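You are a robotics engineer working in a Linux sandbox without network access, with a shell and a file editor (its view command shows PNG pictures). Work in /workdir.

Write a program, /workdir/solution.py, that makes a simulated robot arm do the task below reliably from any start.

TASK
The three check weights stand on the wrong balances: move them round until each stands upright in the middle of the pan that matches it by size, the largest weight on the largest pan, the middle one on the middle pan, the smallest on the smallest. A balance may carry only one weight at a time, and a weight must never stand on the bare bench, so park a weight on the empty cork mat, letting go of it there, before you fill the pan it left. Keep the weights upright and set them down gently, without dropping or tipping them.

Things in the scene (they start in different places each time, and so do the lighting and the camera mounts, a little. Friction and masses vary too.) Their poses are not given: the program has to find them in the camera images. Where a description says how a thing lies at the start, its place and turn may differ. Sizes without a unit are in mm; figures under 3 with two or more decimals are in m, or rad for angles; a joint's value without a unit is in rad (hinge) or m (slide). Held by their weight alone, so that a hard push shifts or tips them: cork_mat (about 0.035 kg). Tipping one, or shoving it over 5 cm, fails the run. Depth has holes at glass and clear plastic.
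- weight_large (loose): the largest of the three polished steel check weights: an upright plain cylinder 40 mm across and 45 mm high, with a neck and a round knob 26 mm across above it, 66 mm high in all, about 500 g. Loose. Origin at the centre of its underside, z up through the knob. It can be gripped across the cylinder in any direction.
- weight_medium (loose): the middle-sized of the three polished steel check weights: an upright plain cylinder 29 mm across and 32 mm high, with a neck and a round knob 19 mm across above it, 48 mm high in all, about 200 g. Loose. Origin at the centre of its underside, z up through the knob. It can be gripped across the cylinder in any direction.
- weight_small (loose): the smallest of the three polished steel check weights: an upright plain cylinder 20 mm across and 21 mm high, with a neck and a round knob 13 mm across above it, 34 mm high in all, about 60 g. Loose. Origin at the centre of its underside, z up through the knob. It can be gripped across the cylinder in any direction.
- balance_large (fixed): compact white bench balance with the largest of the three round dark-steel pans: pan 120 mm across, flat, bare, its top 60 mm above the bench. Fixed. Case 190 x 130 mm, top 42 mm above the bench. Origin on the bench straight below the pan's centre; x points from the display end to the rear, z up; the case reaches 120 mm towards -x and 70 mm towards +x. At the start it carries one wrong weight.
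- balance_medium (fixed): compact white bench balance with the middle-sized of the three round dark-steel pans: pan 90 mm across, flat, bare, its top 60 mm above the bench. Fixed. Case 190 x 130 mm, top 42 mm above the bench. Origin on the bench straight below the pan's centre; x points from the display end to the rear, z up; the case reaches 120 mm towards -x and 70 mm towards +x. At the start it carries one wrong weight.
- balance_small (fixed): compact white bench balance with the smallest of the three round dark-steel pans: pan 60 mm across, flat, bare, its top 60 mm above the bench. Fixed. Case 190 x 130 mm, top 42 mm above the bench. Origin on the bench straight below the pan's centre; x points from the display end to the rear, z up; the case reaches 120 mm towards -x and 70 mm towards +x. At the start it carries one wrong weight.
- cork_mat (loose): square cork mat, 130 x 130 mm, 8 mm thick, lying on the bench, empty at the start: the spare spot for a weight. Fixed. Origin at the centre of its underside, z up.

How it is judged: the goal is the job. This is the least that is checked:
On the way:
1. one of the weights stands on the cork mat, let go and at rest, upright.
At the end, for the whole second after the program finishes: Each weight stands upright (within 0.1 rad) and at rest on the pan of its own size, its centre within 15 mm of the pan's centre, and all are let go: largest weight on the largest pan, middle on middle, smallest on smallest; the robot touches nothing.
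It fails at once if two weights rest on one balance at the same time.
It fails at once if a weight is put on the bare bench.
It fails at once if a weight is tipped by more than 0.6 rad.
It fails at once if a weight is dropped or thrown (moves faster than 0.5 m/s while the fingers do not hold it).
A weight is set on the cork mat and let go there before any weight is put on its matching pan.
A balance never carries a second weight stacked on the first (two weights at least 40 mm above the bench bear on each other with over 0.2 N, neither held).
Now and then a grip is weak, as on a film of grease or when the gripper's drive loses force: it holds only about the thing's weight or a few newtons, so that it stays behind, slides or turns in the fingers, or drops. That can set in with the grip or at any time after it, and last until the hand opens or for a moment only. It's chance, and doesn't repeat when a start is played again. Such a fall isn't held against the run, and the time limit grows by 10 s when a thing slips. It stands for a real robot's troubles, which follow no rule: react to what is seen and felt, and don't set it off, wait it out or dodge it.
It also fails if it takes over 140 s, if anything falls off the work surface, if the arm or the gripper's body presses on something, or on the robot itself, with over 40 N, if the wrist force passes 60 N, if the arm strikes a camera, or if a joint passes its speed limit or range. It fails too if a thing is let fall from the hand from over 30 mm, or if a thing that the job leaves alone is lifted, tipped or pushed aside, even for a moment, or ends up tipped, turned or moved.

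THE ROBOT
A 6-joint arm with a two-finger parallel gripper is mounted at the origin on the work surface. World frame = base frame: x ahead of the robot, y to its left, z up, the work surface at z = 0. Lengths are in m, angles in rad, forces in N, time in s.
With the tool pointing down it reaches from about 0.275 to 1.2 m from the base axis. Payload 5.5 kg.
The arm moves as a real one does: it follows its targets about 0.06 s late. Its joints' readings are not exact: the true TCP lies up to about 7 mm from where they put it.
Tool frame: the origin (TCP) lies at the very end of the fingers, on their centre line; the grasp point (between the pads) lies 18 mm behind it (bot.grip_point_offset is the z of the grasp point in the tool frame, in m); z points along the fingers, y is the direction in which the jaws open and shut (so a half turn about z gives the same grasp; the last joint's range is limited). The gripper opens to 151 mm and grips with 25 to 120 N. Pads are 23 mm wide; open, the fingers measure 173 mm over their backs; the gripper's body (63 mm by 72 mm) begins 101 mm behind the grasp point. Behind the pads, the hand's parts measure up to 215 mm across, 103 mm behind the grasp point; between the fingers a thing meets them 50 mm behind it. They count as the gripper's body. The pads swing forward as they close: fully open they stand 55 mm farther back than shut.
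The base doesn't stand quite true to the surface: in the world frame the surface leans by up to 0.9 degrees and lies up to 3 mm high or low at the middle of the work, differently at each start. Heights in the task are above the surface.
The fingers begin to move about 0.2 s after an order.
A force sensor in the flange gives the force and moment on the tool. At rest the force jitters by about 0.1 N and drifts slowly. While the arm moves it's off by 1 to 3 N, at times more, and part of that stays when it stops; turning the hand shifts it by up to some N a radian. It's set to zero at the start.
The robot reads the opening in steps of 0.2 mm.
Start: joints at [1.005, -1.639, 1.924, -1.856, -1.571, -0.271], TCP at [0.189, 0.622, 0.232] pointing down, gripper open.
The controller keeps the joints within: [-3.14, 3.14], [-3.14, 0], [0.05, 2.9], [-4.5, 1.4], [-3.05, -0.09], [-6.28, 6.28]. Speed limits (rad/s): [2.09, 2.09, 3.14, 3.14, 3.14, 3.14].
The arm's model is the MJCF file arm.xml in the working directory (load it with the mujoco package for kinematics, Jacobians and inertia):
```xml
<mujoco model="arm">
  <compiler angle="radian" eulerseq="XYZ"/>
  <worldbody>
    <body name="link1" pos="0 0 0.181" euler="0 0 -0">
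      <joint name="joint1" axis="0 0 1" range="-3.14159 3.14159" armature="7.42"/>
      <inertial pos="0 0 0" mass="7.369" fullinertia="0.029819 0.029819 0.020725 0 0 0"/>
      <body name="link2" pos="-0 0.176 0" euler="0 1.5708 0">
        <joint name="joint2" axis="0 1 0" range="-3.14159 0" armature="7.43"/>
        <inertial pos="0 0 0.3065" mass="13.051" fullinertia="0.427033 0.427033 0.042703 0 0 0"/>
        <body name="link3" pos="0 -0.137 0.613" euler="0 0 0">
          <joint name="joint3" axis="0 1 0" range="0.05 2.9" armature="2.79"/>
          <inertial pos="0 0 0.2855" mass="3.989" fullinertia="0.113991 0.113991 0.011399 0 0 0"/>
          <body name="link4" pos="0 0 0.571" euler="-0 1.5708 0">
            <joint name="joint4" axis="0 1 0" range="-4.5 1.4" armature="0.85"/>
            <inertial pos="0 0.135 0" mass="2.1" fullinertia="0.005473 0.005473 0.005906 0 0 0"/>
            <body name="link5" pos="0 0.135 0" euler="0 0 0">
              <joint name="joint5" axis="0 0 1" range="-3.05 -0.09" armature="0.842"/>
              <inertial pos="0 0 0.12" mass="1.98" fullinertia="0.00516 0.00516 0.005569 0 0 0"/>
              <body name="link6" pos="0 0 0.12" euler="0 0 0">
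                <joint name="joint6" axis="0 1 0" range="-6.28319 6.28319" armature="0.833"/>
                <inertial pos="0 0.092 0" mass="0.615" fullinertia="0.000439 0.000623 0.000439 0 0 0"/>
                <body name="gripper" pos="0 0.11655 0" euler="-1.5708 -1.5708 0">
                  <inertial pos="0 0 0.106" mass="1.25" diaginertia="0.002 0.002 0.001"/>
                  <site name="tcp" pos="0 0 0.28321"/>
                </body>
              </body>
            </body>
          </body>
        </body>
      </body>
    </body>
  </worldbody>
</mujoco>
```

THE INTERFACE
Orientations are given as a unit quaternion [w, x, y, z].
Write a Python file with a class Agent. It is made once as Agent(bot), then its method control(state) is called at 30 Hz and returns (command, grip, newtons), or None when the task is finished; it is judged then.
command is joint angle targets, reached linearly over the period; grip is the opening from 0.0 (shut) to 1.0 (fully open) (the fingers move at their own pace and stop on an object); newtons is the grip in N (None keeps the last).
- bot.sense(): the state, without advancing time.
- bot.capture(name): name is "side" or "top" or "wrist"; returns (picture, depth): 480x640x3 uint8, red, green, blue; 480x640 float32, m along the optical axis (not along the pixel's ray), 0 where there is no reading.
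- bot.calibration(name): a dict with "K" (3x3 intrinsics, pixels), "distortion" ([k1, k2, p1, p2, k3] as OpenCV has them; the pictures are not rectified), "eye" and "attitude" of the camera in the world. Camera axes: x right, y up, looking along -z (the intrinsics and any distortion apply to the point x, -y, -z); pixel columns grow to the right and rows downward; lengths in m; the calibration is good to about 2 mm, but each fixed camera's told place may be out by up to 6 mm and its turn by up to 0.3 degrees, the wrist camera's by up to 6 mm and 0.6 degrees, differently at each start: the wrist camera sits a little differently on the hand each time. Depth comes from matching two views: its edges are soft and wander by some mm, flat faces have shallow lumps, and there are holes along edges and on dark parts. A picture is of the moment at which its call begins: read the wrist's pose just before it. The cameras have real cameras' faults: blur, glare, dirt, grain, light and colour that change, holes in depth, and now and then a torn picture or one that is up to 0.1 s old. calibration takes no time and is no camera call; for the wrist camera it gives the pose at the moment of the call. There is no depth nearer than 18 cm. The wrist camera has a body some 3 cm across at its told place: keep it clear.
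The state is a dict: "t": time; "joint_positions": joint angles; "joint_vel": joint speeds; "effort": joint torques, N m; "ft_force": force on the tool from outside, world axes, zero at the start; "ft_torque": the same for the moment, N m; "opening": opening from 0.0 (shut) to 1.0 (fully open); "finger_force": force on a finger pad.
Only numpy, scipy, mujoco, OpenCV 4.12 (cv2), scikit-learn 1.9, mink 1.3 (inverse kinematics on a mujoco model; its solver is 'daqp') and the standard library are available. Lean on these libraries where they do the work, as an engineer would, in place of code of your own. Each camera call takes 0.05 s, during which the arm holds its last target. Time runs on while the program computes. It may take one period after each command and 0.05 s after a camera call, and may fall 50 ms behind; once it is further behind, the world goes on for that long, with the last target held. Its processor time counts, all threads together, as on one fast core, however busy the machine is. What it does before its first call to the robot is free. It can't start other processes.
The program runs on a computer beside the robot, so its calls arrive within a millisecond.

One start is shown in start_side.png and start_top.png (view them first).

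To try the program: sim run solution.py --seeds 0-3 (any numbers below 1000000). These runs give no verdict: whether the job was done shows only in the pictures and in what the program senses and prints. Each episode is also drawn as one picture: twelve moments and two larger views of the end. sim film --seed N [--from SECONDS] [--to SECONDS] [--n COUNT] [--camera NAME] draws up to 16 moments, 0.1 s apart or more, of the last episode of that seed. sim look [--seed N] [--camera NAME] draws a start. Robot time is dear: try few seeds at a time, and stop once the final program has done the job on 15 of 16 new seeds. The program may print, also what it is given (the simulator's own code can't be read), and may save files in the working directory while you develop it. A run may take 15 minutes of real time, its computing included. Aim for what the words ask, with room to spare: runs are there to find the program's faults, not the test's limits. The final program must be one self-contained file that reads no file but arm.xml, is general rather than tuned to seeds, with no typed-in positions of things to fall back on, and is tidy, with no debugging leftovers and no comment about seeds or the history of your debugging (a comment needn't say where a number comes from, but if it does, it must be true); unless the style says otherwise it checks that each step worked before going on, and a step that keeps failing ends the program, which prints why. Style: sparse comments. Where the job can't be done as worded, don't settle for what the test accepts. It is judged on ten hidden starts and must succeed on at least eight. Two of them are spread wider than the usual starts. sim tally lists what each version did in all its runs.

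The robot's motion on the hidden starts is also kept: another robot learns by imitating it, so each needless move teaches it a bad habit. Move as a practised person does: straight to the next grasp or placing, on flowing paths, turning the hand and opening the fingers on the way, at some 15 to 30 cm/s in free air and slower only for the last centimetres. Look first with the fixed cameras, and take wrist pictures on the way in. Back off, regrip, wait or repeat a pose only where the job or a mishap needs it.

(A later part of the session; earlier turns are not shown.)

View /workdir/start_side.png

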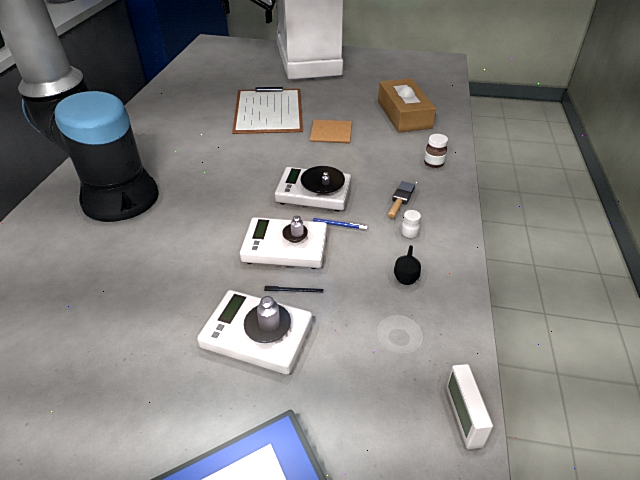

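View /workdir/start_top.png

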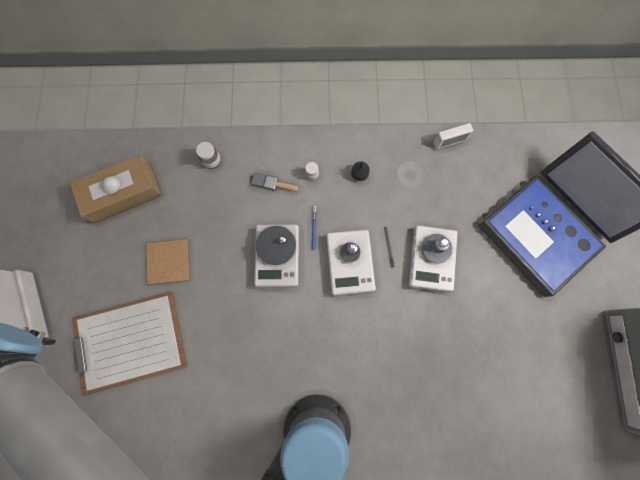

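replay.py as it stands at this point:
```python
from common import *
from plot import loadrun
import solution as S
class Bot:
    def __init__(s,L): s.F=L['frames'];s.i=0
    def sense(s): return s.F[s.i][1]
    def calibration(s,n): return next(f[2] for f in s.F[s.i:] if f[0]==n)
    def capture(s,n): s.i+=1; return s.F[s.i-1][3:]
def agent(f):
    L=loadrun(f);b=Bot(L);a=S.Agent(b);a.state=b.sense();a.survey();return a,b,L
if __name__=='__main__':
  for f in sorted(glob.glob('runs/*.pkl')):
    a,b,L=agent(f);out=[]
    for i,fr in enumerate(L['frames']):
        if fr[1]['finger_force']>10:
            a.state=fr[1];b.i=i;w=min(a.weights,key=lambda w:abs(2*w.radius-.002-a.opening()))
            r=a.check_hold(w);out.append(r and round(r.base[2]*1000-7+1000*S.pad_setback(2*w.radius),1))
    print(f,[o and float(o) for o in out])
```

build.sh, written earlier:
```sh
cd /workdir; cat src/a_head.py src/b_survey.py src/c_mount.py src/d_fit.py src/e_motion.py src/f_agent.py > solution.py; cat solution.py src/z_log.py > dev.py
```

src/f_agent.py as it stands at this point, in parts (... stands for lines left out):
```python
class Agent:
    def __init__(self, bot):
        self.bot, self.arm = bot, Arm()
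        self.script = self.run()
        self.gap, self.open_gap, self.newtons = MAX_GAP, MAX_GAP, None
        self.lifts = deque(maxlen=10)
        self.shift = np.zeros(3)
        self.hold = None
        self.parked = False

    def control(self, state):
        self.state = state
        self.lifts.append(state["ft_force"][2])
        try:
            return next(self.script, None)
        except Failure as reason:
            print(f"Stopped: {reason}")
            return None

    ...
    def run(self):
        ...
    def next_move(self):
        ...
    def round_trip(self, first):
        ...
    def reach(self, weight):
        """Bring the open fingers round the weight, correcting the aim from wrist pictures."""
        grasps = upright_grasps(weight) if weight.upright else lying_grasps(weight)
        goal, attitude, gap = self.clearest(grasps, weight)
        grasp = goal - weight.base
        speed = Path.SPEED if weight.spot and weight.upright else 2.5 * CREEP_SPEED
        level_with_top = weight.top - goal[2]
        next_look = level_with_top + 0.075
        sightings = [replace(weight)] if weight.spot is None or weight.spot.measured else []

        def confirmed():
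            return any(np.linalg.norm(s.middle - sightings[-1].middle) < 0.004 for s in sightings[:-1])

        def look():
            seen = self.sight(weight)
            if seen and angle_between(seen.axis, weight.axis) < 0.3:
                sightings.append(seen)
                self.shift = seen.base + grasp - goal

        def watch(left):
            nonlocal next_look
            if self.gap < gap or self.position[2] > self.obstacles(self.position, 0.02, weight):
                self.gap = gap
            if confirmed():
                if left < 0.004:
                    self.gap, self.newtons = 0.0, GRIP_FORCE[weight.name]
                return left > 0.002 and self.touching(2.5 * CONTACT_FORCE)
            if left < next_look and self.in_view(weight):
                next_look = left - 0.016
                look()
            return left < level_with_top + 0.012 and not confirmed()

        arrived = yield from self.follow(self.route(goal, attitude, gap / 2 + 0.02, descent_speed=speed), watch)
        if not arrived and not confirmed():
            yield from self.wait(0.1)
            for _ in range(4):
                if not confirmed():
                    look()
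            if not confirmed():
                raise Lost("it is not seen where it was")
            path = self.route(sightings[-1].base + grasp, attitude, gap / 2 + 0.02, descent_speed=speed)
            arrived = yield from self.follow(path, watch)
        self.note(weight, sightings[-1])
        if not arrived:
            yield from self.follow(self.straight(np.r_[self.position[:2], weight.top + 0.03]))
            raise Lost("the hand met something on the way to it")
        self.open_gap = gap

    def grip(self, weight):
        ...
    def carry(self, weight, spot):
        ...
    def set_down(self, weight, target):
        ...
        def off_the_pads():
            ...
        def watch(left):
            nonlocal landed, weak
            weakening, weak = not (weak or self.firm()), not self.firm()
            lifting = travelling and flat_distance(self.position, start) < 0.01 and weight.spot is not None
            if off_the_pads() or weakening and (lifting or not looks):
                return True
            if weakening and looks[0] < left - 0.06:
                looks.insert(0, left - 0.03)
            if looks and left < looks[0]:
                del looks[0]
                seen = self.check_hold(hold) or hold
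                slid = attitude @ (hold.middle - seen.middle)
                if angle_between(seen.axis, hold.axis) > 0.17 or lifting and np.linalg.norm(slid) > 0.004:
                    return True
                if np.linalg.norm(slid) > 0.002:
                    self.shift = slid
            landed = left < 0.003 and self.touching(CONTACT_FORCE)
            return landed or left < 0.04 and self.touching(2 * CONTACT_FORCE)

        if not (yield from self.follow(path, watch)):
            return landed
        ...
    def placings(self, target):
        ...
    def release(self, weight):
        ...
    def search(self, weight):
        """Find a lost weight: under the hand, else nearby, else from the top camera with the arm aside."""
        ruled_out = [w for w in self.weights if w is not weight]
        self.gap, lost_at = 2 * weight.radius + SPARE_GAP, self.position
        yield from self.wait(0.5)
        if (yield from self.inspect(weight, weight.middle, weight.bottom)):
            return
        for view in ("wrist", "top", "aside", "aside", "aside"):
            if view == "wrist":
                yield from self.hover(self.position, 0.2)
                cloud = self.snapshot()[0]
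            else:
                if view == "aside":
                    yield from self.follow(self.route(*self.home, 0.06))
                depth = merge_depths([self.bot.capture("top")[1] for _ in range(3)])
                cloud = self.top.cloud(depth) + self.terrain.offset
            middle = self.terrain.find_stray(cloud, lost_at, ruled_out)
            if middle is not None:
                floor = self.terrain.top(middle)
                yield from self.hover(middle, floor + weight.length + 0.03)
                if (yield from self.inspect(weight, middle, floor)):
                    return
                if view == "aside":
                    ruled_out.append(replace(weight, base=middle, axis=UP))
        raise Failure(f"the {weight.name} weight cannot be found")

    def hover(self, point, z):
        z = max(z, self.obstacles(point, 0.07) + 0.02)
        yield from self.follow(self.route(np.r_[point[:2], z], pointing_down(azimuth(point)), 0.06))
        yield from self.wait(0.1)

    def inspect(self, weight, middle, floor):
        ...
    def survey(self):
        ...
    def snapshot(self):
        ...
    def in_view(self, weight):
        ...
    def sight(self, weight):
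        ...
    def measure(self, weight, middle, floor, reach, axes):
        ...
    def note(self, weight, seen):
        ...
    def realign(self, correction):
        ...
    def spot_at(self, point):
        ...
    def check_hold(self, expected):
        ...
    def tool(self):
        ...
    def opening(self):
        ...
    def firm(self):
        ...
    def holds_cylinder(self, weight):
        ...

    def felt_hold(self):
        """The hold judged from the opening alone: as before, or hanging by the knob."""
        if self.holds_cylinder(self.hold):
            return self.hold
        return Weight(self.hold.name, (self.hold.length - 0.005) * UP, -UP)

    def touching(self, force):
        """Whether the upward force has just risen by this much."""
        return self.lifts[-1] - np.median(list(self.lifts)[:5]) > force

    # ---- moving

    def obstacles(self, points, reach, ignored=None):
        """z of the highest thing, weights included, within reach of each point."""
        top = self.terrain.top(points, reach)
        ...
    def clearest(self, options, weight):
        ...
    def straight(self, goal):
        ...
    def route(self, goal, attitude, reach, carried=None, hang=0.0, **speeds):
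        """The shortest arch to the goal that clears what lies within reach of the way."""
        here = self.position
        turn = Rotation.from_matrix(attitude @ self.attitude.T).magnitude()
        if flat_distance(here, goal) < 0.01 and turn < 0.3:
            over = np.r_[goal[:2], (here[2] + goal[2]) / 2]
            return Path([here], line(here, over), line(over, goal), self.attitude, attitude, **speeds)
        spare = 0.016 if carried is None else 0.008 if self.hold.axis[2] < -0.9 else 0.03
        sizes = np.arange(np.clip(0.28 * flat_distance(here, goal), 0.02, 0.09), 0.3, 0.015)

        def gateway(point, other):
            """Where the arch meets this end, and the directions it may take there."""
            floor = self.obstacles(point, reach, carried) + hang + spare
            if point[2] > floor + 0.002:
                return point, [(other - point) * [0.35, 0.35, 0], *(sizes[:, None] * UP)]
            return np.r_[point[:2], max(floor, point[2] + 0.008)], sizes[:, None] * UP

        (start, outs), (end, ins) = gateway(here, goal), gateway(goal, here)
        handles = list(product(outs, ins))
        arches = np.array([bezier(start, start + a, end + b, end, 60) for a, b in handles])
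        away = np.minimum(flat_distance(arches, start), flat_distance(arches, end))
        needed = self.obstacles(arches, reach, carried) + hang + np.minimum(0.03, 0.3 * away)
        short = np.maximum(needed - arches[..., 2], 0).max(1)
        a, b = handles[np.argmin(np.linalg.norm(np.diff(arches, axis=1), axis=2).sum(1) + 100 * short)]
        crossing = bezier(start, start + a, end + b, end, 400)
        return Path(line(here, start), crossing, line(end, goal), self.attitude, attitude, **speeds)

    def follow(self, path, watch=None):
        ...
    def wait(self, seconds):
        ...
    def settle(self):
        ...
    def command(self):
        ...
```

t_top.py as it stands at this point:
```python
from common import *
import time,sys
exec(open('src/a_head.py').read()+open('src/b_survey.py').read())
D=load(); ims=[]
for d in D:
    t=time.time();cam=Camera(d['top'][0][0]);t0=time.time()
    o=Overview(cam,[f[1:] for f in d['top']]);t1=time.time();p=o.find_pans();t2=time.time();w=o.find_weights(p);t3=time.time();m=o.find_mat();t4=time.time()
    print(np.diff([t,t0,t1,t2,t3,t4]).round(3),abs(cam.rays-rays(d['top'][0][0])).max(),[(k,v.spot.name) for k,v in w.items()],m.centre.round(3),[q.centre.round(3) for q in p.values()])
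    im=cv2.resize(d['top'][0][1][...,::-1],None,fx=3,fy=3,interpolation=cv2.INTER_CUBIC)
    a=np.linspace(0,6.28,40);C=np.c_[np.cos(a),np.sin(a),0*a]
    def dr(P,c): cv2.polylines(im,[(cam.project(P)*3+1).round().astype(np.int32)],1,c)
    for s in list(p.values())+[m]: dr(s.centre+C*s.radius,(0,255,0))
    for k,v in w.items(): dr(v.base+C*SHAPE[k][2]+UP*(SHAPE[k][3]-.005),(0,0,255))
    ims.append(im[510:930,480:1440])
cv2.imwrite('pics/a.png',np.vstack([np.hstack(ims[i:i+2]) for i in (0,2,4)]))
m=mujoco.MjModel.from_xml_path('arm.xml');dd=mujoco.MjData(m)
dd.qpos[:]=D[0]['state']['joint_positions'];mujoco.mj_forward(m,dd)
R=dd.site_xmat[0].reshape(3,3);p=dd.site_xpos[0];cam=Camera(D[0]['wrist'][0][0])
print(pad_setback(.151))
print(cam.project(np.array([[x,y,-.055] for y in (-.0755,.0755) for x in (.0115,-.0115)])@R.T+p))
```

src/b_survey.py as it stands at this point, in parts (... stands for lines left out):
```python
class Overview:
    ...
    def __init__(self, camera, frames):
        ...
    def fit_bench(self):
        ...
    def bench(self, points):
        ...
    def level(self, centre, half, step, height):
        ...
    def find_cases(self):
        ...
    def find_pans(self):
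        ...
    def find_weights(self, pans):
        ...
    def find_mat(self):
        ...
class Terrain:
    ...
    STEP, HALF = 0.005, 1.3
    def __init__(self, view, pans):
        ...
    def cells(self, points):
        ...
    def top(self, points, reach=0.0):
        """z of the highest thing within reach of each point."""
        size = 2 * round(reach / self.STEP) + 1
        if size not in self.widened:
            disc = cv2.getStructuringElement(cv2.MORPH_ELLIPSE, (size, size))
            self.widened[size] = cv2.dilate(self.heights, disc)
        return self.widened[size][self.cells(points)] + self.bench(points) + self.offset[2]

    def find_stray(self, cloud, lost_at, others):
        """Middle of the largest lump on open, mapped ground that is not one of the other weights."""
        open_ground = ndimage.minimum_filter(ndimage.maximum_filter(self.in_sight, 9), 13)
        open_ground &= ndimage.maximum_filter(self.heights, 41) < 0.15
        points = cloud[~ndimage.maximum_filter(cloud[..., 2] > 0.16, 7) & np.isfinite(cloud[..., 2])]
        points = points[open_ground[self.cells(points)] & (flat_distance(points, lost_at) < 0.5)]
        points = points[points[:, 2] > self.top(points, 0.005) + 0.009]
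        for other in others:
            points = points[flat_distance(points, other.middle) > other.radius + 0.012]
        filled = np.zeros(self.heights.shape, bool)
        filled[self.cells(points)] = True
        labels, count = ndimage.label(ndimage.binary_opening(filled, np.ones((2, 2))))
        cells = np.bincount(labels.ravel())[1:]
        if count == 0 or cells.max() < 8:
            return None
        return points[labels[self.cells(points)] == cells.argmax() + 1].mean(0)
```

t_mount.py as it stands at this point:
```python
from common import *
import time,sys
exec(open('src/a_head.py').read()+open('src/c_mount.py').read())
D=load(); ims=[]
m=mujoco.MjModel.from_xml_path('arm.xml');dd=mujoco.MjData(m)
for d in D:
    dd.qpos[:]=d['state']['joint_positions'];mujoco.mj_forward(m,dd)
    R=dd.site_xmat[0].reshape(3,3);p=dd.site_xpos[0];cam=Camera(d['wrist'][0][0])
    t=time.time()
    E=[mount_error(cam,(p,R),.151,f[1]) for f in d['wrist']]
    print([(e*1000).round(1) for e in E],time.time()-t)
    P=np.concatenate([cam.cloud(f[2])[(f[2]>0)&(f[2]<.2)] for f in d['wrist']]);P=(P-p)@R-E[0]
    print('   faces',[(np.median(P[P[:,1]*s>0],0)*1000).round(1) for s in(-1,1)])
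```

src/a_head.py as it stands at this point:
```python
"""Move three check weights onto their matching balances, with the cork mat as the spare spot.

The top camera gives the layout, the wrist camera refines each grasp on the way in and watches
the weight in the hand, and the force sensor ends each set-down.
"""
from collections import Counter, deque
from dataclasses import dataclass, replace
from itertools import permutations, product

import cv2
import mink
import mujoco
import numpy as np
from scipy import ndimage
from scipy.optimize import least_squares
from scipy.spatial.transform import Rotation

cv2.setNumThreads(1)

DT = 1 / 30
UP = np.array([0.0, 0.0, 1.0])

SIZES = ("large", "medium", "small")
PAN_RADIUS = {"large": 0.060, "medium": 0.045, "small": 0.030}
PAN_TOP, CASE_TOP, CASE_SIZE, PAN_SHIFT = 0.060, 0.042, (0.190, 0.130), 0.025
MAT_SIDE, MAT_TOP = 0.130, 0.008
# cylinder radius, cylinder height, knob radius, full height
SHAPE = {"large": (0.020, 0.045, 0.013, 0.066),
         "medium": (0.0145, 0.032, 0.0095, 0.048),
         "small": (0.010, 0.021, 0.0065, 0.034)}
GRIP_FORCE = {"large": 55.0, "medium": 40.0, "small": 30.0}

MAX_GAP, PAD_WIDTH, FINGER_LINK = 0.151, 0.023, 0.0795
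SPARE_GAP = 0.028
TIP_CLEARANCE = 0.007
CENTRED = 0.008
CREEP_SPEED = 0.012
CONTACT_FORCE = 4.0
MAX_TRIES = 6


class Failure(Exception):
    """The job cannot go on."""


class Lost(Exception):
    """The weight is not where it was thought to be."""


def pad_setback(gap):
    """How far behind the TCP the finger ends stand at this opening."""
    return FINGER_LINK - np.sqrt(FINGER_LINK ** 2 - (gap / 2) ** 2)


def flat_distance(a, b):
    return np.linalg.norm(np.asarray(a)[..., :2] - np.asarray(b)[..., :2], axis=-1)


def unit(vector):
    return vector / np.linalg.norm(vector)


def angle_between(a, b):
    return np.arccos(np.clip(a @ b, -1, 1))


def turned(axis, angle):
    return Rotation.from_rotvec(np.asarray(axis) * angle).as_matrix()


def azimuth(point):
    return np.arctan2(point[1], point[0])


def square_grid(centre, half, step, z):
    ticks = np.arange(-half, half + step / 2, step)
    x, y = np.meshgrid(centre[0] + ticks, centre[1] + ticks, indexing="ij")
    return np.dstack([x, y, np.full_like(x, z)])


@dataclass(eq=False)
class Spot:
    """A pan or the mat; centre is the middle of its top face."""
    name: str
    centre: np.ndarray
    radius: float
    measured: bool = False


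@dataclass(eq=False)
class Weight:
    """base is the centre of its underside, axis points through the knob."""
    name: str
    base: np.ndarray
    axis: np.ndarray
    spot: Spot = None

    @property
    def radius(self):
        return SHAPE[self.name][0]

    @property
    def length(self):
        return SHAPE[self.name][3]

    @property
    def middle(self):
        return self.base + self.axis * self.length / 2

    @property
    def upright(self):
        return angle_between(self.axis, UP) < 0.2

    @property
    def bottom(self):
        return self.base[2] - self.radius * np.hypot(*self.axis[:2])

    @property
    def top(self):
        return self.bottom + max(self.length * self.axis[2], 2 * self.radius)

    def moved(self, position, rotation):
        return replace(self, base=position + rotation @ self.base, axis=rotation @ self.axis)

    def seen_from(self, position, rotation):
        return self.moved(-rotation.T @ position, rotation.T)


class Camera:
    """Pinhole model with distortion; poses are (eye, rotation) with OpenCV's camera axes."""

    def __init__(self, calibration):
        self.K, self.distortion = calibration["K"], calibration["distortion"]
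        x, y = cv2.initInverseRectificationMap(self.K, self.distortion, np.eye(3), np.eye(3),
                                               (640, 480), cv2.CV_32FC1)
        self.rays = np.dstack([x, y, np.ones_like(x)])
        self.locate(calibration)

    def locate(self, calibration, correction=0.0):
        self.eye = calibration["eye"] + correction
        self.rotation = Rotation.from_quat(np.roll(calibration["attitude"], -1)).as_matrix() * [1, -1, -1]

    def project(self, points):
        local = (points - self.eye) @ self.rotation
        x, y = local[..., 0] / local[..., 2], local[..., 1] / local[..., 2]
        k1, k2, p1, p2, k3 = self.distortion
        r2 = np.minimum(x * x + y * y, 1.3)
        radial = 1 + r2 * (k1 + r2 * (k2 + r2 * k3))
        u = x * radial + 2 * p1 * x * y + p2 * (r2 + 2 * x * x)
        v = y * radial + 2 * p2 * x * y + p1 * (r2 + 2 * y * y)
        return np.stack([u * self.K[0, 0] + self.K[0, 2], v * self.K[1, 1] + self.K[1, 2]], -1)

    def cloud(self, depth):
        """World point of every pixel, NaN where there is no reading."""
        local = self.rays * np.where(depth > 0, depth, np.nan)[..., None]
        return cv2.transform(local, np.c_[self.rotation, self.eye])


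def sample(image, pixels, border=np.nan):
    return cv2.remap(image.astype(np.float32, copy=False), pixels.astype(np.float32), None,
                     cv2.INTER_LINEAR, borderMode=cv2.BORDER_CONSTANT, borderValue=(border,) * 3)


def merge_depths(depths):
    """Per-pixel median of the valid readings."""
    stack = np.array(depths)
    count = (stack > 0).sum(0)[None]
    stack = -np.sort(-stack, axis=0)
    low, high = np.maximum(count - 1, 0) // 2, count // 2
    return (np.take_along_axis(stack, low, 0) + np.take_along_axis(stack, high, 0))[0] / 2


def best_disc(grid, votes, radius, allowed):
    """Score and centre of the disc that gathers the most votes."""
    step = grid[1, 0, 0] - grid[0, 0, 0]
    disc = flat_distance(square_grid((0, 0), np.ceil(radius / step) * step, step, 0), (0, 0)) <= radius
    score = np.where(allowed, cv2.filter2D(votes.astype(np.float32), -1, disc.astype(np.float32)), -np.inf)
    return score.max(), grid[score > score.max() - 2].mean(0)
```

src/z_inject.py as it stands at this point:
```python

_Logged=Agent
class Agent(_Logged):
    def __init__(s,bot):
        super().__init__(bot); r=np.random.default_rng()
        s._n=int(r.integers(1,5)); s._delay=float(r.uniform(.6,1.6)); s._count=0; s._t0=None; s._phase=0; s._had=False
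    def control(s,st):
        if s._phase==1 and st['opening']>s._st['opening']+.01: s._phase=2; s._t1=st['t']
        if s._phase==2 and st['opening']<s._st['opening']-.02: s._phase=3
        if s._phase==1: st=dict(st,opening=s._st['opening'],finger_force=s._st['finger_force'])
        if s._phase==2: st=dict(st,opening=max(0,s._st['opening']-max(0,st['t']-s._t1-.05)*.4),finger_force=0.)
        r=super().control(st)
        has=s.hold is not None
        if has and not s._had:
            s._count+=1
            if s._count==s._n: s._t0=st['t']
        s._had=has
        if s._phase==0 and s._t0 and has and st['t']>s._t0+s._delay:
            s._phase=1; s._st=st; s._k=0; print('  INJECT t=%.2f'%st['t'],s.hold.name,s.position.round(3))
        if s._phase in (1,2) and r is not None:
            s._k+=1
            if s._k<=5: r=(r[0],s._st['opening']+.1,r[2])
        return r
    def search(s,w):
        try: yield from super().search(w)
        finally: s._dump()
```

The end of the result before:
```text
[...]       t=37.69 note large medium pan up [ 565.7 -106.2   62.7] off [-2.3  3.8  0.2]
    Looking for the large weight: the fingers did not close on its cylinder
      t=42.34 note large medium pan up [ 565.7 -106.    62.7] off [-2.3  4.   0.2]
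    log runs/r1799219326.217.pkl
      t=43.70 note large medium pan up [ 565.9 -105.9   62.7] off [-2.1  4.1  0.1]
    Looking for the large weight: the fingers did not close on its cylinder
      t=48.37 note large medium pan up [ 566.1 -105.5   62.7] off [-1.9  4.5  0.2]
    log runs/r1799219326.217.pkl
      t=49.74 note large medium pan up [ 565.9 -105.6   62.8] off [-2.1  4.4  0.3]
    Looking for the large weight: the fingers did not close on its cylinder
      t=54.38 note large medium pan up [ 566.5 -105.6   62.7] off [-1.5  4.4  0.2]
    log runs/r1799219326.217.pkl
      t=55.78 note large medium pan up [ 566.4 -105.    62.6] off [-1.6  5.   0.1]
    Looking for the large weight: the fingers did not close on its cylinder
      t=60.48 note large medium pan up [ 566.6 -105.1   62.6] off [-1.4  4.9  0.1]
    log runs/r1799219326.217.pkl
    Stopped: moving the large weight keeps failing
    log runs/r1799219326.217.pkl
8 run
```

```bash
cd /workdir; sim film --seed 29 --from 30 --to 33.95 --n 6 --camera wrist;  cp $(ls -t pics/part*_29.png | head -1) pics/c.png; ls pics/film*_29.png; cp $(ls -t pics/film*_29.png | head -1) pics/b.png
```

View /workdir/pics/b.png

View /workdir/pics/c.png

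```text
picture: /workdir/pics/part_2_29.png
pics/film_41_29.png
```

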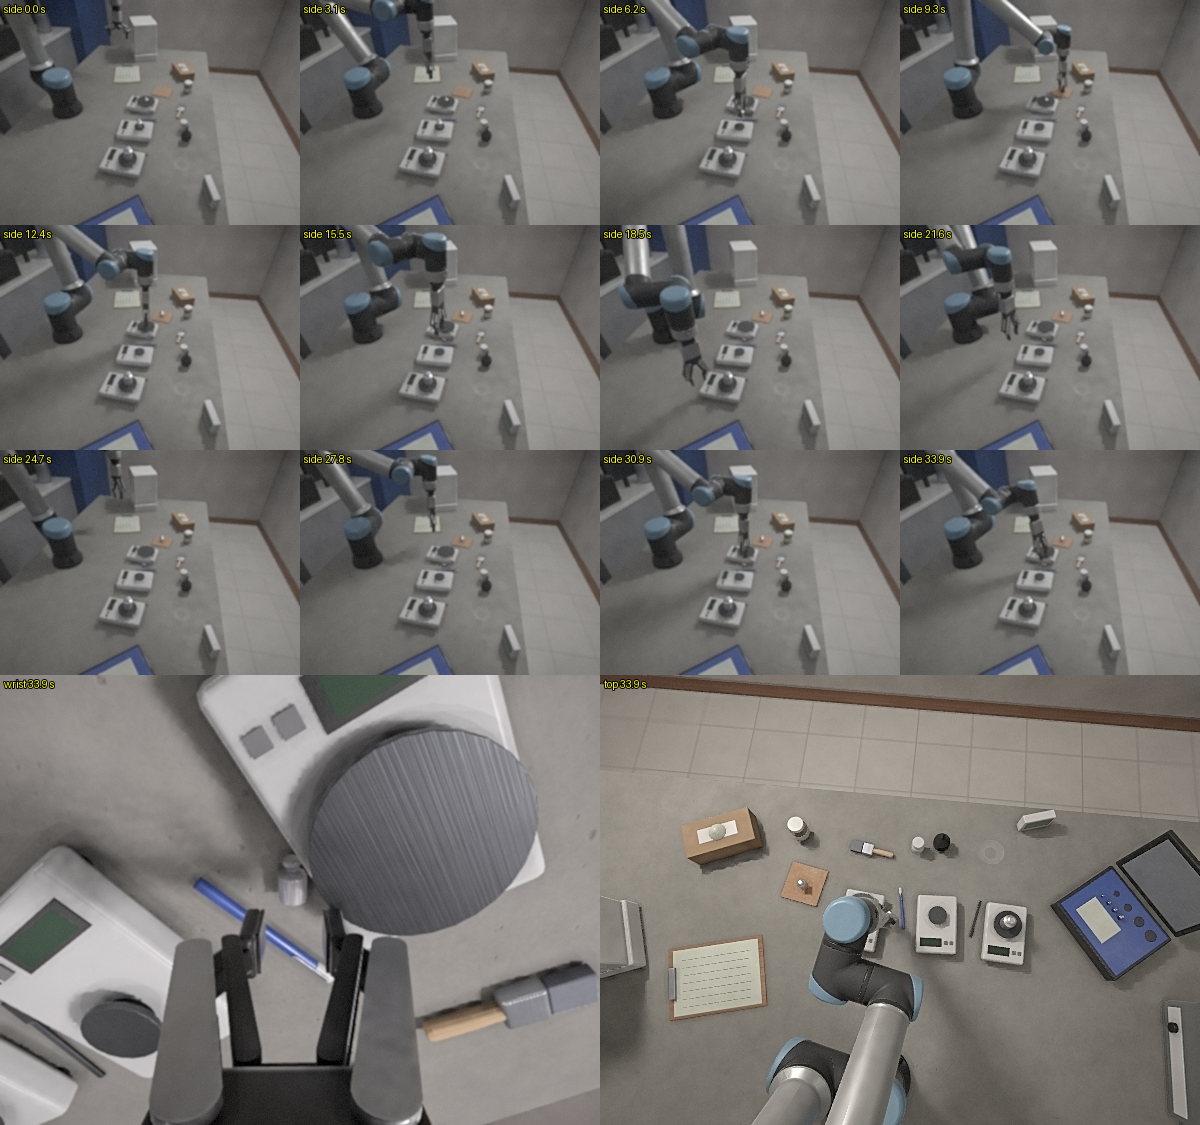

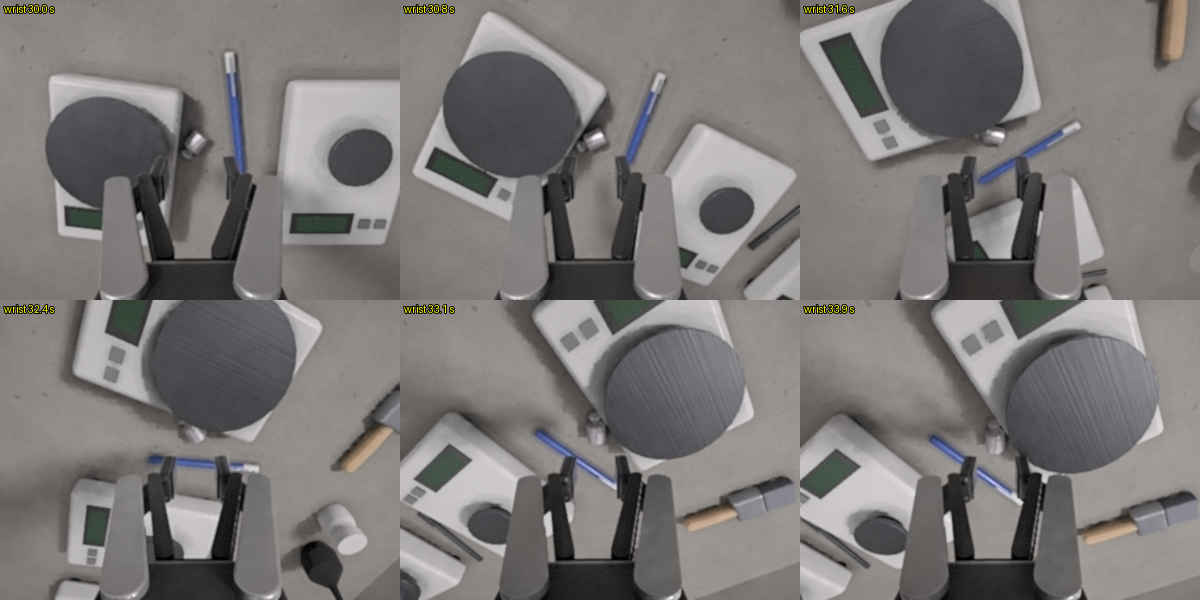

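```bash
cd /workdir; cat > t4.py <<'E'
from replay import *
np.set_printoptions(suppress=True,precision=3)
a,b,L=agent('runs/r1799219286.970.pkl')
print([(i,f[0],round(f[1]['t'],1)) for i,f in enumerate(L['frames']) if i>14])
T=a.terrain;T.offset[:2]=0
ims=[]
ids=[i for i,f in enumerate(L['frames']) if f[0]=='top' and i>6][::3]
for i in ids:
    c=a.top.cloud(S.merge_depths([f[4] for f in L['frames'][i:i+3]]))+T.offset
    m=T.find_stray(c,np.array([.51,-.08,.1]),[]);print(m)
    ex=c[...,2]-T.top(np.nan_to_num(c),.005)
    im=np.ascontiguousarray(L['frames'][i][3][...,::-1]);ims.append(np.hstack([im,hcol(np.nan_to_num(ex),np.isfinite(ex),-.005,.03)]))
cv2.imwrite('pics/b.png',np.vstack(ims))
mx=[]
for f in glob.glob('runs/*.pkl')+glob.glob('old/*.pkl'):
    St=pickle.load(open(f,'rb'))['states'];F=np.array([s['ft_force'] for s,c in St]);o=np.array([s['finger_force']==0 and c is not None and c[1]>0 for s,c in St])
    d=[F[i]-np.median(F[i-9:i-4],0) for i in range(10,len(F)) if o[i-10:i+1].all()]
    mx.append((round(max(x[2] for x in d),1),round(np.linalg.norm(d,axis=1).max(),1)))
print(np.array(mx).T)
E
python t4.py
```

View /workdir/pics/b.png

```text
[(15, 'wrist', 14.5), (16, 'wrist', 16.0), (17, 'wrist', 18.2), (18, 'wrist', 18.5), (19, 'top', 18.7), (20, 'top', 18.7), (21, 'top', 18.8), (22, 'wrist', 19.9), (23, 'wrist', 20.2), (24, 'top', 25.5), (25, 'top', 25.6), (26, 'top', 25.6), (27, 'wrist', 29.4), (28, 'wrist', 29.8)]
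[ 0.507 -0.347  0.106]
[ 0.505 -0.348  0.107]
[[4.2 3.8 3.2 4.2 3.9 3.1 4.6 4.4 3.9 3.5 3.8 5.  3.3 5.4]
 [7.6 8.2 6.2 6.1 7.5 6.8 8.8 6.4 7.4 7.  7.3 6.5 7.1 6.4]]
```

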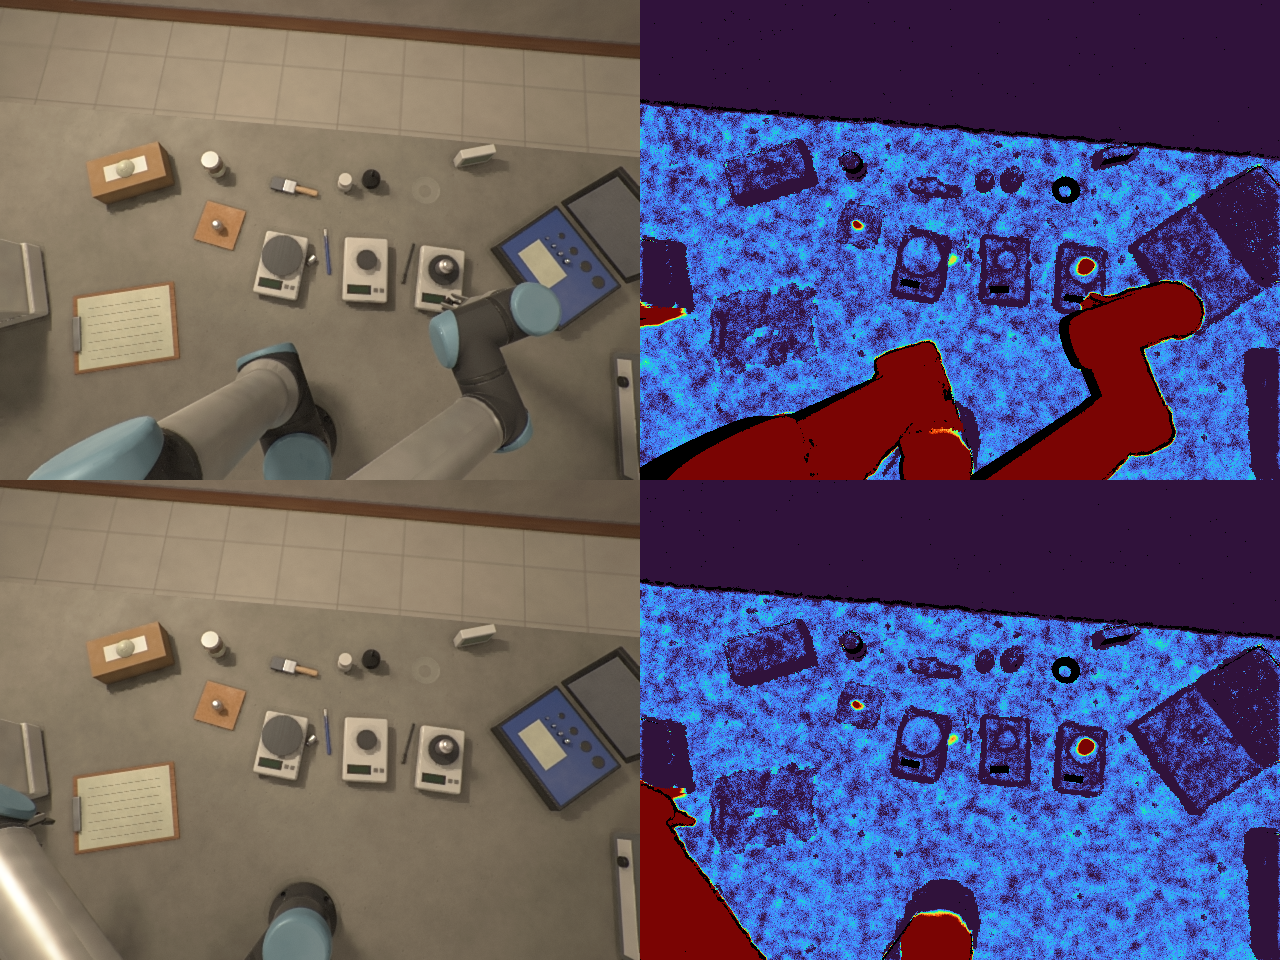

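```bash
cd /workdir; python - <<'E'
s=open('src/f_agent.py').read()
def rep(a,b):
    global s
    assert s.count(a)==1,(s.count(a),a); s=s.replace(a,b)
rep("self.lifts = deque(maxlen=10)","self.forces = deque(maxlen=10)")
rep('self.lifts.append(state["ft_force"][2])','self.forces.append(state["ft_force"])')
rep("        self.parked = False\n","        self.parked = False\n        self.blocked = []\n")
rep('''    def touching(self, force):
        """Whether the upward force has just risen by this much."""
        return self.lifts[-1] - np.median(list(self.lifts)[:5]) > force
''','''    def force_step(self):
        """The force against its level a moment ago, which leaves out the sensor's drift."""
        return self.forces[-1] - np.median(list(self.forces)[:5], axis=0)

    def touching(self, force=CONTACT_FORCE):
        return self.force_step()[2] > force

    def knocked(self):
        return np.linalg.norm(self.force_step()) > KNOCK_FORCE
''')
s=s.replace("self.touching(CONTACT_FORCE)","self.touching()")
rep("return left > 0.002 and self.touching(2.5 * CONTACT_FORCE)","return left > 0.002 and self.knocked()")
rep("                if self.touching():\n                    self.position","                if self.touching() or self.knocked():\n                    self.position")
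rep('''        goal, attitude, gap = self.clearest(grasps, weight)
''','''        grasps = [g for g in grasps if all(angle_apart(g[1], tried) > 0.2 for tried in self.blocked)]
        if not grasps:
            raise Failure(f"the fingers cannot get round the {weight.name} weight")
        goal, attitude, gap = self.clearest(grasps, weight)
''')
rep('''        speed = Path.SPEED if weight.spot and weight.upright else 2.5 * CREEP_SPEED
''','''        cramped = weight.spot is None and self.obstacles(goal, 0.07, weight) > goal[2] + 0.005
        speed = 1.5 * CREEP_SPEED if cramped else Path.SPEED
''')
rep('''        if not arrived:
            yield from self.follow(self.straight''','''        if not arrived:
            self.blocked.append(attitude)
            yield from self.follow(self.straight''')
rep("        self.open_gap = gap\n","        self.open_gap, self.blocked = gap, []\n")
rep("turn = Rotation.from_matrix(attitude @ self.attitude.T).magnitude()\n        if flat_distance(here, goal) < 0.01 and turn < 0.3:","if flat_distance(here, goal) < 0.01 and angle_apart(attitude, self.attitude) < 0.3:")
a=s.index("        for view in (");b=s.index("    def hover(")
s=s[:a]+'''        for aside in (False, True, True, True):
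            if aside:
                yield from self.follow(self.route(*self.home, 0.06))
                depth = merge_depths([self.bot.capture("top")[1] for _ in range(3)])
                cloud = self.top.cloud(depth) + self.terrain.offset
                middle = self.terrain.find_stray(cloud, ruled_out, lost_at, within=0.6, blur=0.005)
            else:
                yield from self.hover(self.position, 0.2)
                middle = self.terrain.find_stray(self.snapshot()[0], ruled_out, lost_at, within=0.25, blur=0.01)
            if middle is not None:
                floor = self.terrain.top(middle)
                yield from self.hover(middle, floor + weight.length + 0.03)
                if (yield from self.inspect(weight, middle, floor)):
                    return
                if aside:
                    ruled_out.append(replace(weight, base=middle, axis=UP))
        raise Failure(f"the {weight.name} weight cannot be found")

'''+s[b:]
open('src/f_agent.py','w').write(s)
s=open('src/b_survey.py').read()
rep("def find_stray(self, cloud, lost_at, others):","def find_stray(self, cloud, others, lost_at, within, blur):")
rep("""(flat_distance(points, lost_at) < 0.5)]
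""","""(flat_distance(points, lost_at) < within)]
        points = points[flat_distance(points, (0, 0)) > MIN_REACH]
""")
rep("self.top(points, 0.005) + 0.009]","self.top(points, blur) + 0.009]")
open('src/b_survey.py','w').write(s)
s=open('src/a_head.py').read()
rep("CONTACT_FORCE = 4.0\n","CONTACT_FORCE, KNOCK_FORCE = 4.0, 14.0\n")
rep("SPARE_GAP = 0.028\n","MIN_REACH = 0.28\nSPARE_GAP = 0.028\n")
rep("def turned(","""def angle_apart(a, b):
    return Rotation.from_matrix(a @ b.T).magnitude()


def turned(""")
open('src/a_head.py','w').write(s)
s=open('src/z_inject.py').read()
rep("st['opening']<s._st['opening']-.02: s._phase=3","(st['opening']<s._st['opening']-.02 or st['t']>s._t1+.7): s._phase=3")
rep("r.uniform(.6,1.6)","r.uniform(.1,1.4)")
open('src/z_inject.py','w').write(s)
E
sh build.sh; mv runs/* old/; sim run inject.py --seeds 33-40 | grep -v "drawn"
```

```text
seed 33: ran (31.04 s, 0.47 s of it while the program computed)
  peaks (forces smoothed over 0.04 s; joint_speed as a share of its limit): {'wrist_N': 11.86, 'joint_speed': 0.23}
  printed:
      t=4.51 note small large pan up [522.5  91.2  60.4] off [  0.5 -26.8   0. ]
      t=7.28 note small cork mat up [507.5 276.1   7.9] off [0.5 0.1 0. ]
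      t=10.79 note large medium pan up [ 559.  -128.8   61. ] off [-0.  -0.8  0. ]
      INJECT t=12.38 large [0.524 0.107 0.098]
    The hold on the large weight has changed.
      t=13.49 hold (array([ 0. ,  0. , 15.6]), array([-0., -0., -1.])) [-0.   0.   4.4] frame 15
      t=14.34 note large large pan up [521.6 118.3  60.1] off [-0.4  0.3 -0.4]
      t=18.12 note medium small pan up [ 548.5 -365.6   62.3] off [ 5.2 -4.   0. ]
      t=20.82 note medium medium pan up [ 559.5 -128.4   60.8] off [ 0.5 -0.4 -0.3]
      t=24.12 note small cork mat up [507.6 275.9   8.2] off [ 0.6 -0.1  0.3]
      t=28.73 note small small pan up [ 543.5 -361.5   62.2] off [ 0.2  0.2 -0.1]
    Each weight stands in the middle of its own pan.
    log runs/r1799219489.044.pkl
seed 34: ran (34.78 s, 0.83 s of it while the program computed)
  peaks (forces smoothed over 0.04 s; joint_speed as a share of its limit): {'wrist_N': 12.6, 'joint_speed': 0.23}
  printed:
      t=4.03 note large medium pan up [576.3 351.3  61. ] off [-2.7  6.3  0. ]
      t=6.96 note large cork mat up [478.1 141.2   7.3] off [0.1 0.2 0. ]
      t=10.88 note medium small pan up [ 500.  -351.4   58.8] off [2.  1.6 0. ]
      t=15.41 note medium medium pan up [578.6 345.   60.7] off [-0.4 -0.  -0.3]
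      t=18.86 note small large pan up [521.8 -97.6  59.3] off [-26.2  18.4   0. ]
      t=21.69 note small small pan up [ 498.3 -352.8   58.3] off [ 0.3  0.2 -0.5]
      t=25.49 note large cork mat up [477.7 140.6   7.2] off [-0.3 -0.4 -0.1]
      INJECT t=25.94 large [0.478 0.14  0.032]
    Looking for the large weight: it slipped out of the fingers
      t=27.60 note large cork mat up [479.7 131.9   7.2] off [ 1.7 -9.1 -0.1]
    log runs/r1799219489.042.pkl
      t=29.47 note large cork mat up [479.5 132.1   7.5] off [ 1.5 -8.9  0.3]
      t=32.33 note large large pan up [ 548.  -115.6   58.6] off [-0.   0.4 -0.6]
    Each weight stands in the middle of its own pan.
    log runs/r1799219489.042.pkl
seed 35: ran (30.03 s, 0.72 s of it while the program computed)
  peaks (forces smoothed over 0.04 s; joint_speed as a share of its limit): {'wrist_N': 9.86, 'joint_speed': 0.23}
  printed:
      t=3.78 note small large pan up [572.6 357.8  66.3] off [-26.9   4.8   0. ]
      t=4.60 hold (array([ 1.4,  0. , 11.7]), array([-0., -0., -1.])) [-0.   0.   6.4] frame 9
      INJECT t=5.38 small [0.645 0.136 0.084]
      t=5.55 hold (array([ 1.6,  0. , 11.8]), array([-0., -0., -1.])) [-0.   0.   6.4] frame 10
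    Looking for the small weight: it slipped out of the fingers
      t=6.97 note small cork mat up [653.1 111.7  12. ] off [-4.4  8.7  0. ]
    log runs/r1799219489.021.pkl
      t=9.87 note large medium pan up [ 504.2 -138.8   62.4] off [-5.3 -0.8  0. ]
      t=13.57 note large large pan up [599.2 353.3  65.9] off [-0.3  0.3 -0.4]
      t=18.45 note medium small pan up [ 529.8 -367.8   61.3] off [-2.7 -3.3  0. ]
      t=21.15 note medium medium pan up [ 509.2 -137.8   61.8] off [-0.3  0.2 -0.6]
      t=23.92 note small cork mat up [652.9 112.1  12.3] off [-4.6  9.1  0.4]
      t=27.72 note small small pan up [ 533.2 -364.6   60.7] off [ 0.7 -0.1 -0.6]
    Each weight stands in the middle of its own pan.
    log runs/r1799219489.021.pkl
seed 36: ran (36.76 s, 0.53 s of it while the program computed)
  peaks (forces smoothed over 0.04 s; joint_speed as a share of its limit): {'wrist_N': 30.15, 'joint_speed': 0.23}
  printed:
      t=3.91 note large medium pan up [565.7 373.6  62.7] off [-4.3  3.6  0. ]
      t=8.24 note large cork mat up [ 525.9 -183.8   11.2] off [-1.1  0.2  0. ]
      t=11.29 note medium small pan up [519.2 105.5  62.8] off [-8.8  0.   0. ]
      INJECT t=11.62 medium [0.519 0.106 0.079]
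    The hold on the medium weight has changed.
      t=12.38 hold (array([-0.6,  0. , 33.7]), array([-0., -0., -1.])) [0.  0.  5.7] frame 14
    The hold on the medium weight has changed.
      t=13.61 note medium small pan up [519.7 104.6  62.8] off [-8.3 -0.9 -0.1]
      t=14.44 note medium small pan up [519.6 104.8  62.7] off [-8.4 -0.7 -0.1]
      t=17.27 note medium medium pan up [570.2 369.6  62.3] off [ 0.2 -0.4 -0.4]
      t=21.93 note small large pan up [ 488.9 -351.4   64.6] off [-28.1  15.1   0. ]
    The hold on the small weight has changed.
      t=24.43 note small large pan up [ 488.9 -351.6   64.3] off [-28.1  14.9  -0.3]
      t=24.96 note small large pan up [ 488.9 -351.4   64.2] off [-28.1  15.1  -0.4]
      t=28.56 note small small pan up [528.3 105.   62.6] off [ 0.3 -0.5 -0.2]
      t=31.79 note large cork mat up [ 526.8 -183.6   11.9] off [-0.2  0.4  0.8]
      t=34.26 note large large pan up [ 516.4 -365.5   64.5] off [-0.6  1.  -0.1]
    Each weight stands in the middle of its own pan.
    log runs/r1799219489.027.pkl
seed 37: ran (29.59 s, 0.41 s of it while the program computed)
  peaks (forces smoothed over 0.04 s; joint_speed as a share of its limit): {'wrist_N': 15.29, 'joint_speed': 0.22}
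  printed:
      t=3.67 note medium small pan up [525.8 354.   56. ] off [-3.2  8.   0. ]
      t=6.94 note medium cork mat up [544.2  36.3   7.4] off [-0.8  0.3  0. ]
      t=9.32 note small large pan up [ 535.  -114.3   61.6] off [ 2.7 11.   0. ]
      t=13.03 note small small pan up [529.1 345.9  55.5] off [ 0.1 -0.1 -0.6]
      t=17.74 note large medium pan up [ 560.6 -361.1   66. ] off [-8.7 -1.7  0. ]
      INJECT t=18.82 large [ 0.545 -0.228  0.127]
    The hold on the large weight has changed.
      t=19.59 hold (array([11.5,  0. , 52.2]), array([-0., -0., -1.])) [-0.   0.   4.4] frame 19
      t=21.31 note large large pan up [ 530.5 -125.9   62.1] off [-1.8 -0.5  0.5]
      t=23.57 note medium cork mat up [544.8  35.4   7.3] off [-0.2 -0.6 -0.1]
      t=27.21 note medium medium pan up [ 568.7 -358.6   65.7] off [-0.6  0.8 -0.3]
    Each weight stands in the middle of its own pan.
    log runs/r1799219527.884.pkl
seed 38: ran (28.9 s, 1.2 s of it while the program computed)
  peaks (forces smoothed over 0.04 s; joint_speed as a share of its limit): {'wrist_N': 31.54, 'joint_speed': 0.48}
  printed:
      t=3.85 note medium small pan up [577.1 356.5  59.4] off [ 1.1 -4.5  0. ]
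      INJECT t=5.03 medium [0.606 0.204 0.124]
    Looking for the medium weight: it slipped out of the fingers
      t=6.33 measure None medium frame 9
      t=6.52 measure None medium frame 10
      t=9.49 note medium None [ 0.91  0.41 -0.  ] [708.3 100.1  18.3] off None
    log runs/r1799219529.252.pkl
      t=15.02 note medium None [0.91 0.41 0.  ] [708.1 100.   18.4] off None
    Looking for the medium weight: the hand met something on the way to it
      t=16.68 note medium None [-0.93 -0.37  0.  ] [739.1 114.   19.2] off None
    log runs/r1799219529.252.pkl
      t=22.74 note medium None [-0.91 -0.41 -0.  ] [738.6 114.6  19.3] off None
      t=23.11 hold (array([8.7, 0. , 9.6]), array([-0.7 , -0.  , -0.71])) [10.3  0.   5.6] frame 18
      t=25.62 hold (array([9.7, 0. , 9.6]), array([-0.73,  0.  , -0.68])) [10.3  0.   5.6] frame 19
    The hold on the medium weight has changed.
      t=26.11 hold None [10.3  0.   5.6] frame 20
      t=26.11 hold None [10.3  0.   5.6] frame 21
    The hold on the medium weight has changed.
      t=26.31 hold None [10.3  0.   5.6] frame 22
      t=26.31 hold None [10.3  0.   5.6] frame 23
    The hold on the medium weight has changed.
      t=26.61 hold None [10.3  0.   5.6] frame 24
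      t=26.61 hold None [10.3  0.   5.6] frame 25
    The hold on the medium weight has changed.
      t=26.88 hold None [10.3  0.   5.6] frame 26
      t=26.88 hold None [10.3  0.   5.6] frame 27
    The hold on the medium weight has changed.
      t=27.18 hold None [10.3  0.   5.6] frame 28
      t=27.18 hold None [10.3  0.   5.6] frame 29
    The hold on the medium weight has changed.
      t=27.44 hold None [10.3  0.   5.6] frame 30
      t=27.44 hold None [10.3  0.   5.6] frame 31
    Stopped: the medium weight keeps slipping
    log runs/r1799219529.252.pkl
seed 39: ran (53.96 s, 1.76 s of it while the program computed)
  peaks (forces smoothed over 0.04 s; joint_speed as a share of its limit): {'wrist_N': 10.12, 'joint_speed': 0.48}
  printed:
      t=3.77 note medium small pan up [518.2 344.6  66.2] off [-3.8 -2.4  0. ]
      INJECT t=4.85 medium [0.527 0.21  0.149]
    Looking for the medium weight: it slipped out of the fingers
      t=6.15 measure None medium frame 9
      t=6.48 measure None medium frame 10
      t=9.21 measure None medium frame 12
      t=9.53 measure None medium frame 13
      t=18.48 note medium None [ 0.82 -0.58  0.  ] [ 306.7 -126.6   11.9] off None
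    log runs/r1799219532.304.pkl
      t=23.03 note medium None [ 0.83 -0.55 -0.  ] [ 306.3 -127.2   11.8] off None
      t=27.43 measure None medium frame 22
      t=27.43 measure None medium frame 23
      t=27.43 measure None medium frame 24
    Looking for the medium weight: it is not standing where it was set down
      t=28.08 measure None medium frame 25
      t=28.27 measure None medium frame 26
      t=34.02 note medium cork mat up [ 556.9 -277.1    7.1] off [-3.1  2.9  0. ]
    log runs/r1799219532.304.pkl
      t=36.14 note small large pan up [ 524.3 -134.2   60.3] off [-31.7 -18.2   0. ]
      t=39.88 note small small pan up [522.2 347.6  66.5] off [0.2 0.6 0.3]
      t=42.66 note large medium pan up [596.3 113.3  64.3] off [ 2.3 -6.7  0. ]
      t=45.26 note large large pan up [ 556.8 -116.2   61. ] off [ 0.8 -0.2  0.7]
      t=47.92 note medium cork mat up [ 556.7 -277.4    6.9] off [-3.3  2.6 -0.1]
      t=51.52 note medium medium pan up [594.  120.1  64.4] off [-0.   0.1  0.2]
    Each weight stands in the middle of its own pan.
    log runs/r1799219532.304.pkl
seed 40: ran (42.45 s, 1.35 s of it while the program computed)
  peaks (forces smoothed over 0.04 s; joint_speed as a share of its limit): {'wrist_N': 10.43, 'joint_speed': 0.41}
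  printed:
      t=3.73 note small large pan up [567.3 372.8  59.9] off [ 1.3 29.8  0. ]
      t=6.53 note small cork mat up [677.1 198.7   7.5] off [1.1 0.7 0. ]
      t=9.64 note large medium pan up [ 573.  -115.8   62.4] off [ 4.  -5.8  0. ]
      t=13.21 note large large pan up [566.2 343.1  59.6] off [ 0.2  0.1 -0.3]
      t=17.99 note medium small pan up [ 571.3 -356.3   64.5] off [0.3 0.7 0. ]
      INJECT t=18.88 medium [ 0.57  -0.271  0.128]
    Looking for the medium weight: it slipped out of the fingers
      t=20.18 measure None medium frame 19
      t=20.63 measure None medium frame 20
      t=23.73 note medium None [0.14 0.99 0.  ] [ 553.1 -242.    18.2] off None
    log runs/r1799219550.145.pkl
      t=28.60 note medium None [0.16 0.99 0.  ] [ 552.7 -241.7   18.2] off None
      t=28.97 hold (array([-17.4,   0. ,   3.6]), array([ 0.77, -0.  , -0.63])) [-14.5   0.    1.5] frame 25
      t=31.18 hold (array([-17.6,  -0. ,   3.2]), array([ 0.78,  0.  , -0.62])) [-14.5   0.    1.5] frame 26
      t=32.33 note medium medium pan up [ 569.  -108.6   62.6] off [0.  1.4 0.2]
      t=35.97 note small cork mat up [676.2 198.9   7.3] off [ 0.2  0.9 -0.2]
      t=40.13 note small small pan up [ 571.7 -357.2   64.6] off [ 0.7 -0.2  0.1]
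    Each weight stands in the middle of its own pan.
    log runs/r1799219550.145.pkl
8 run
```

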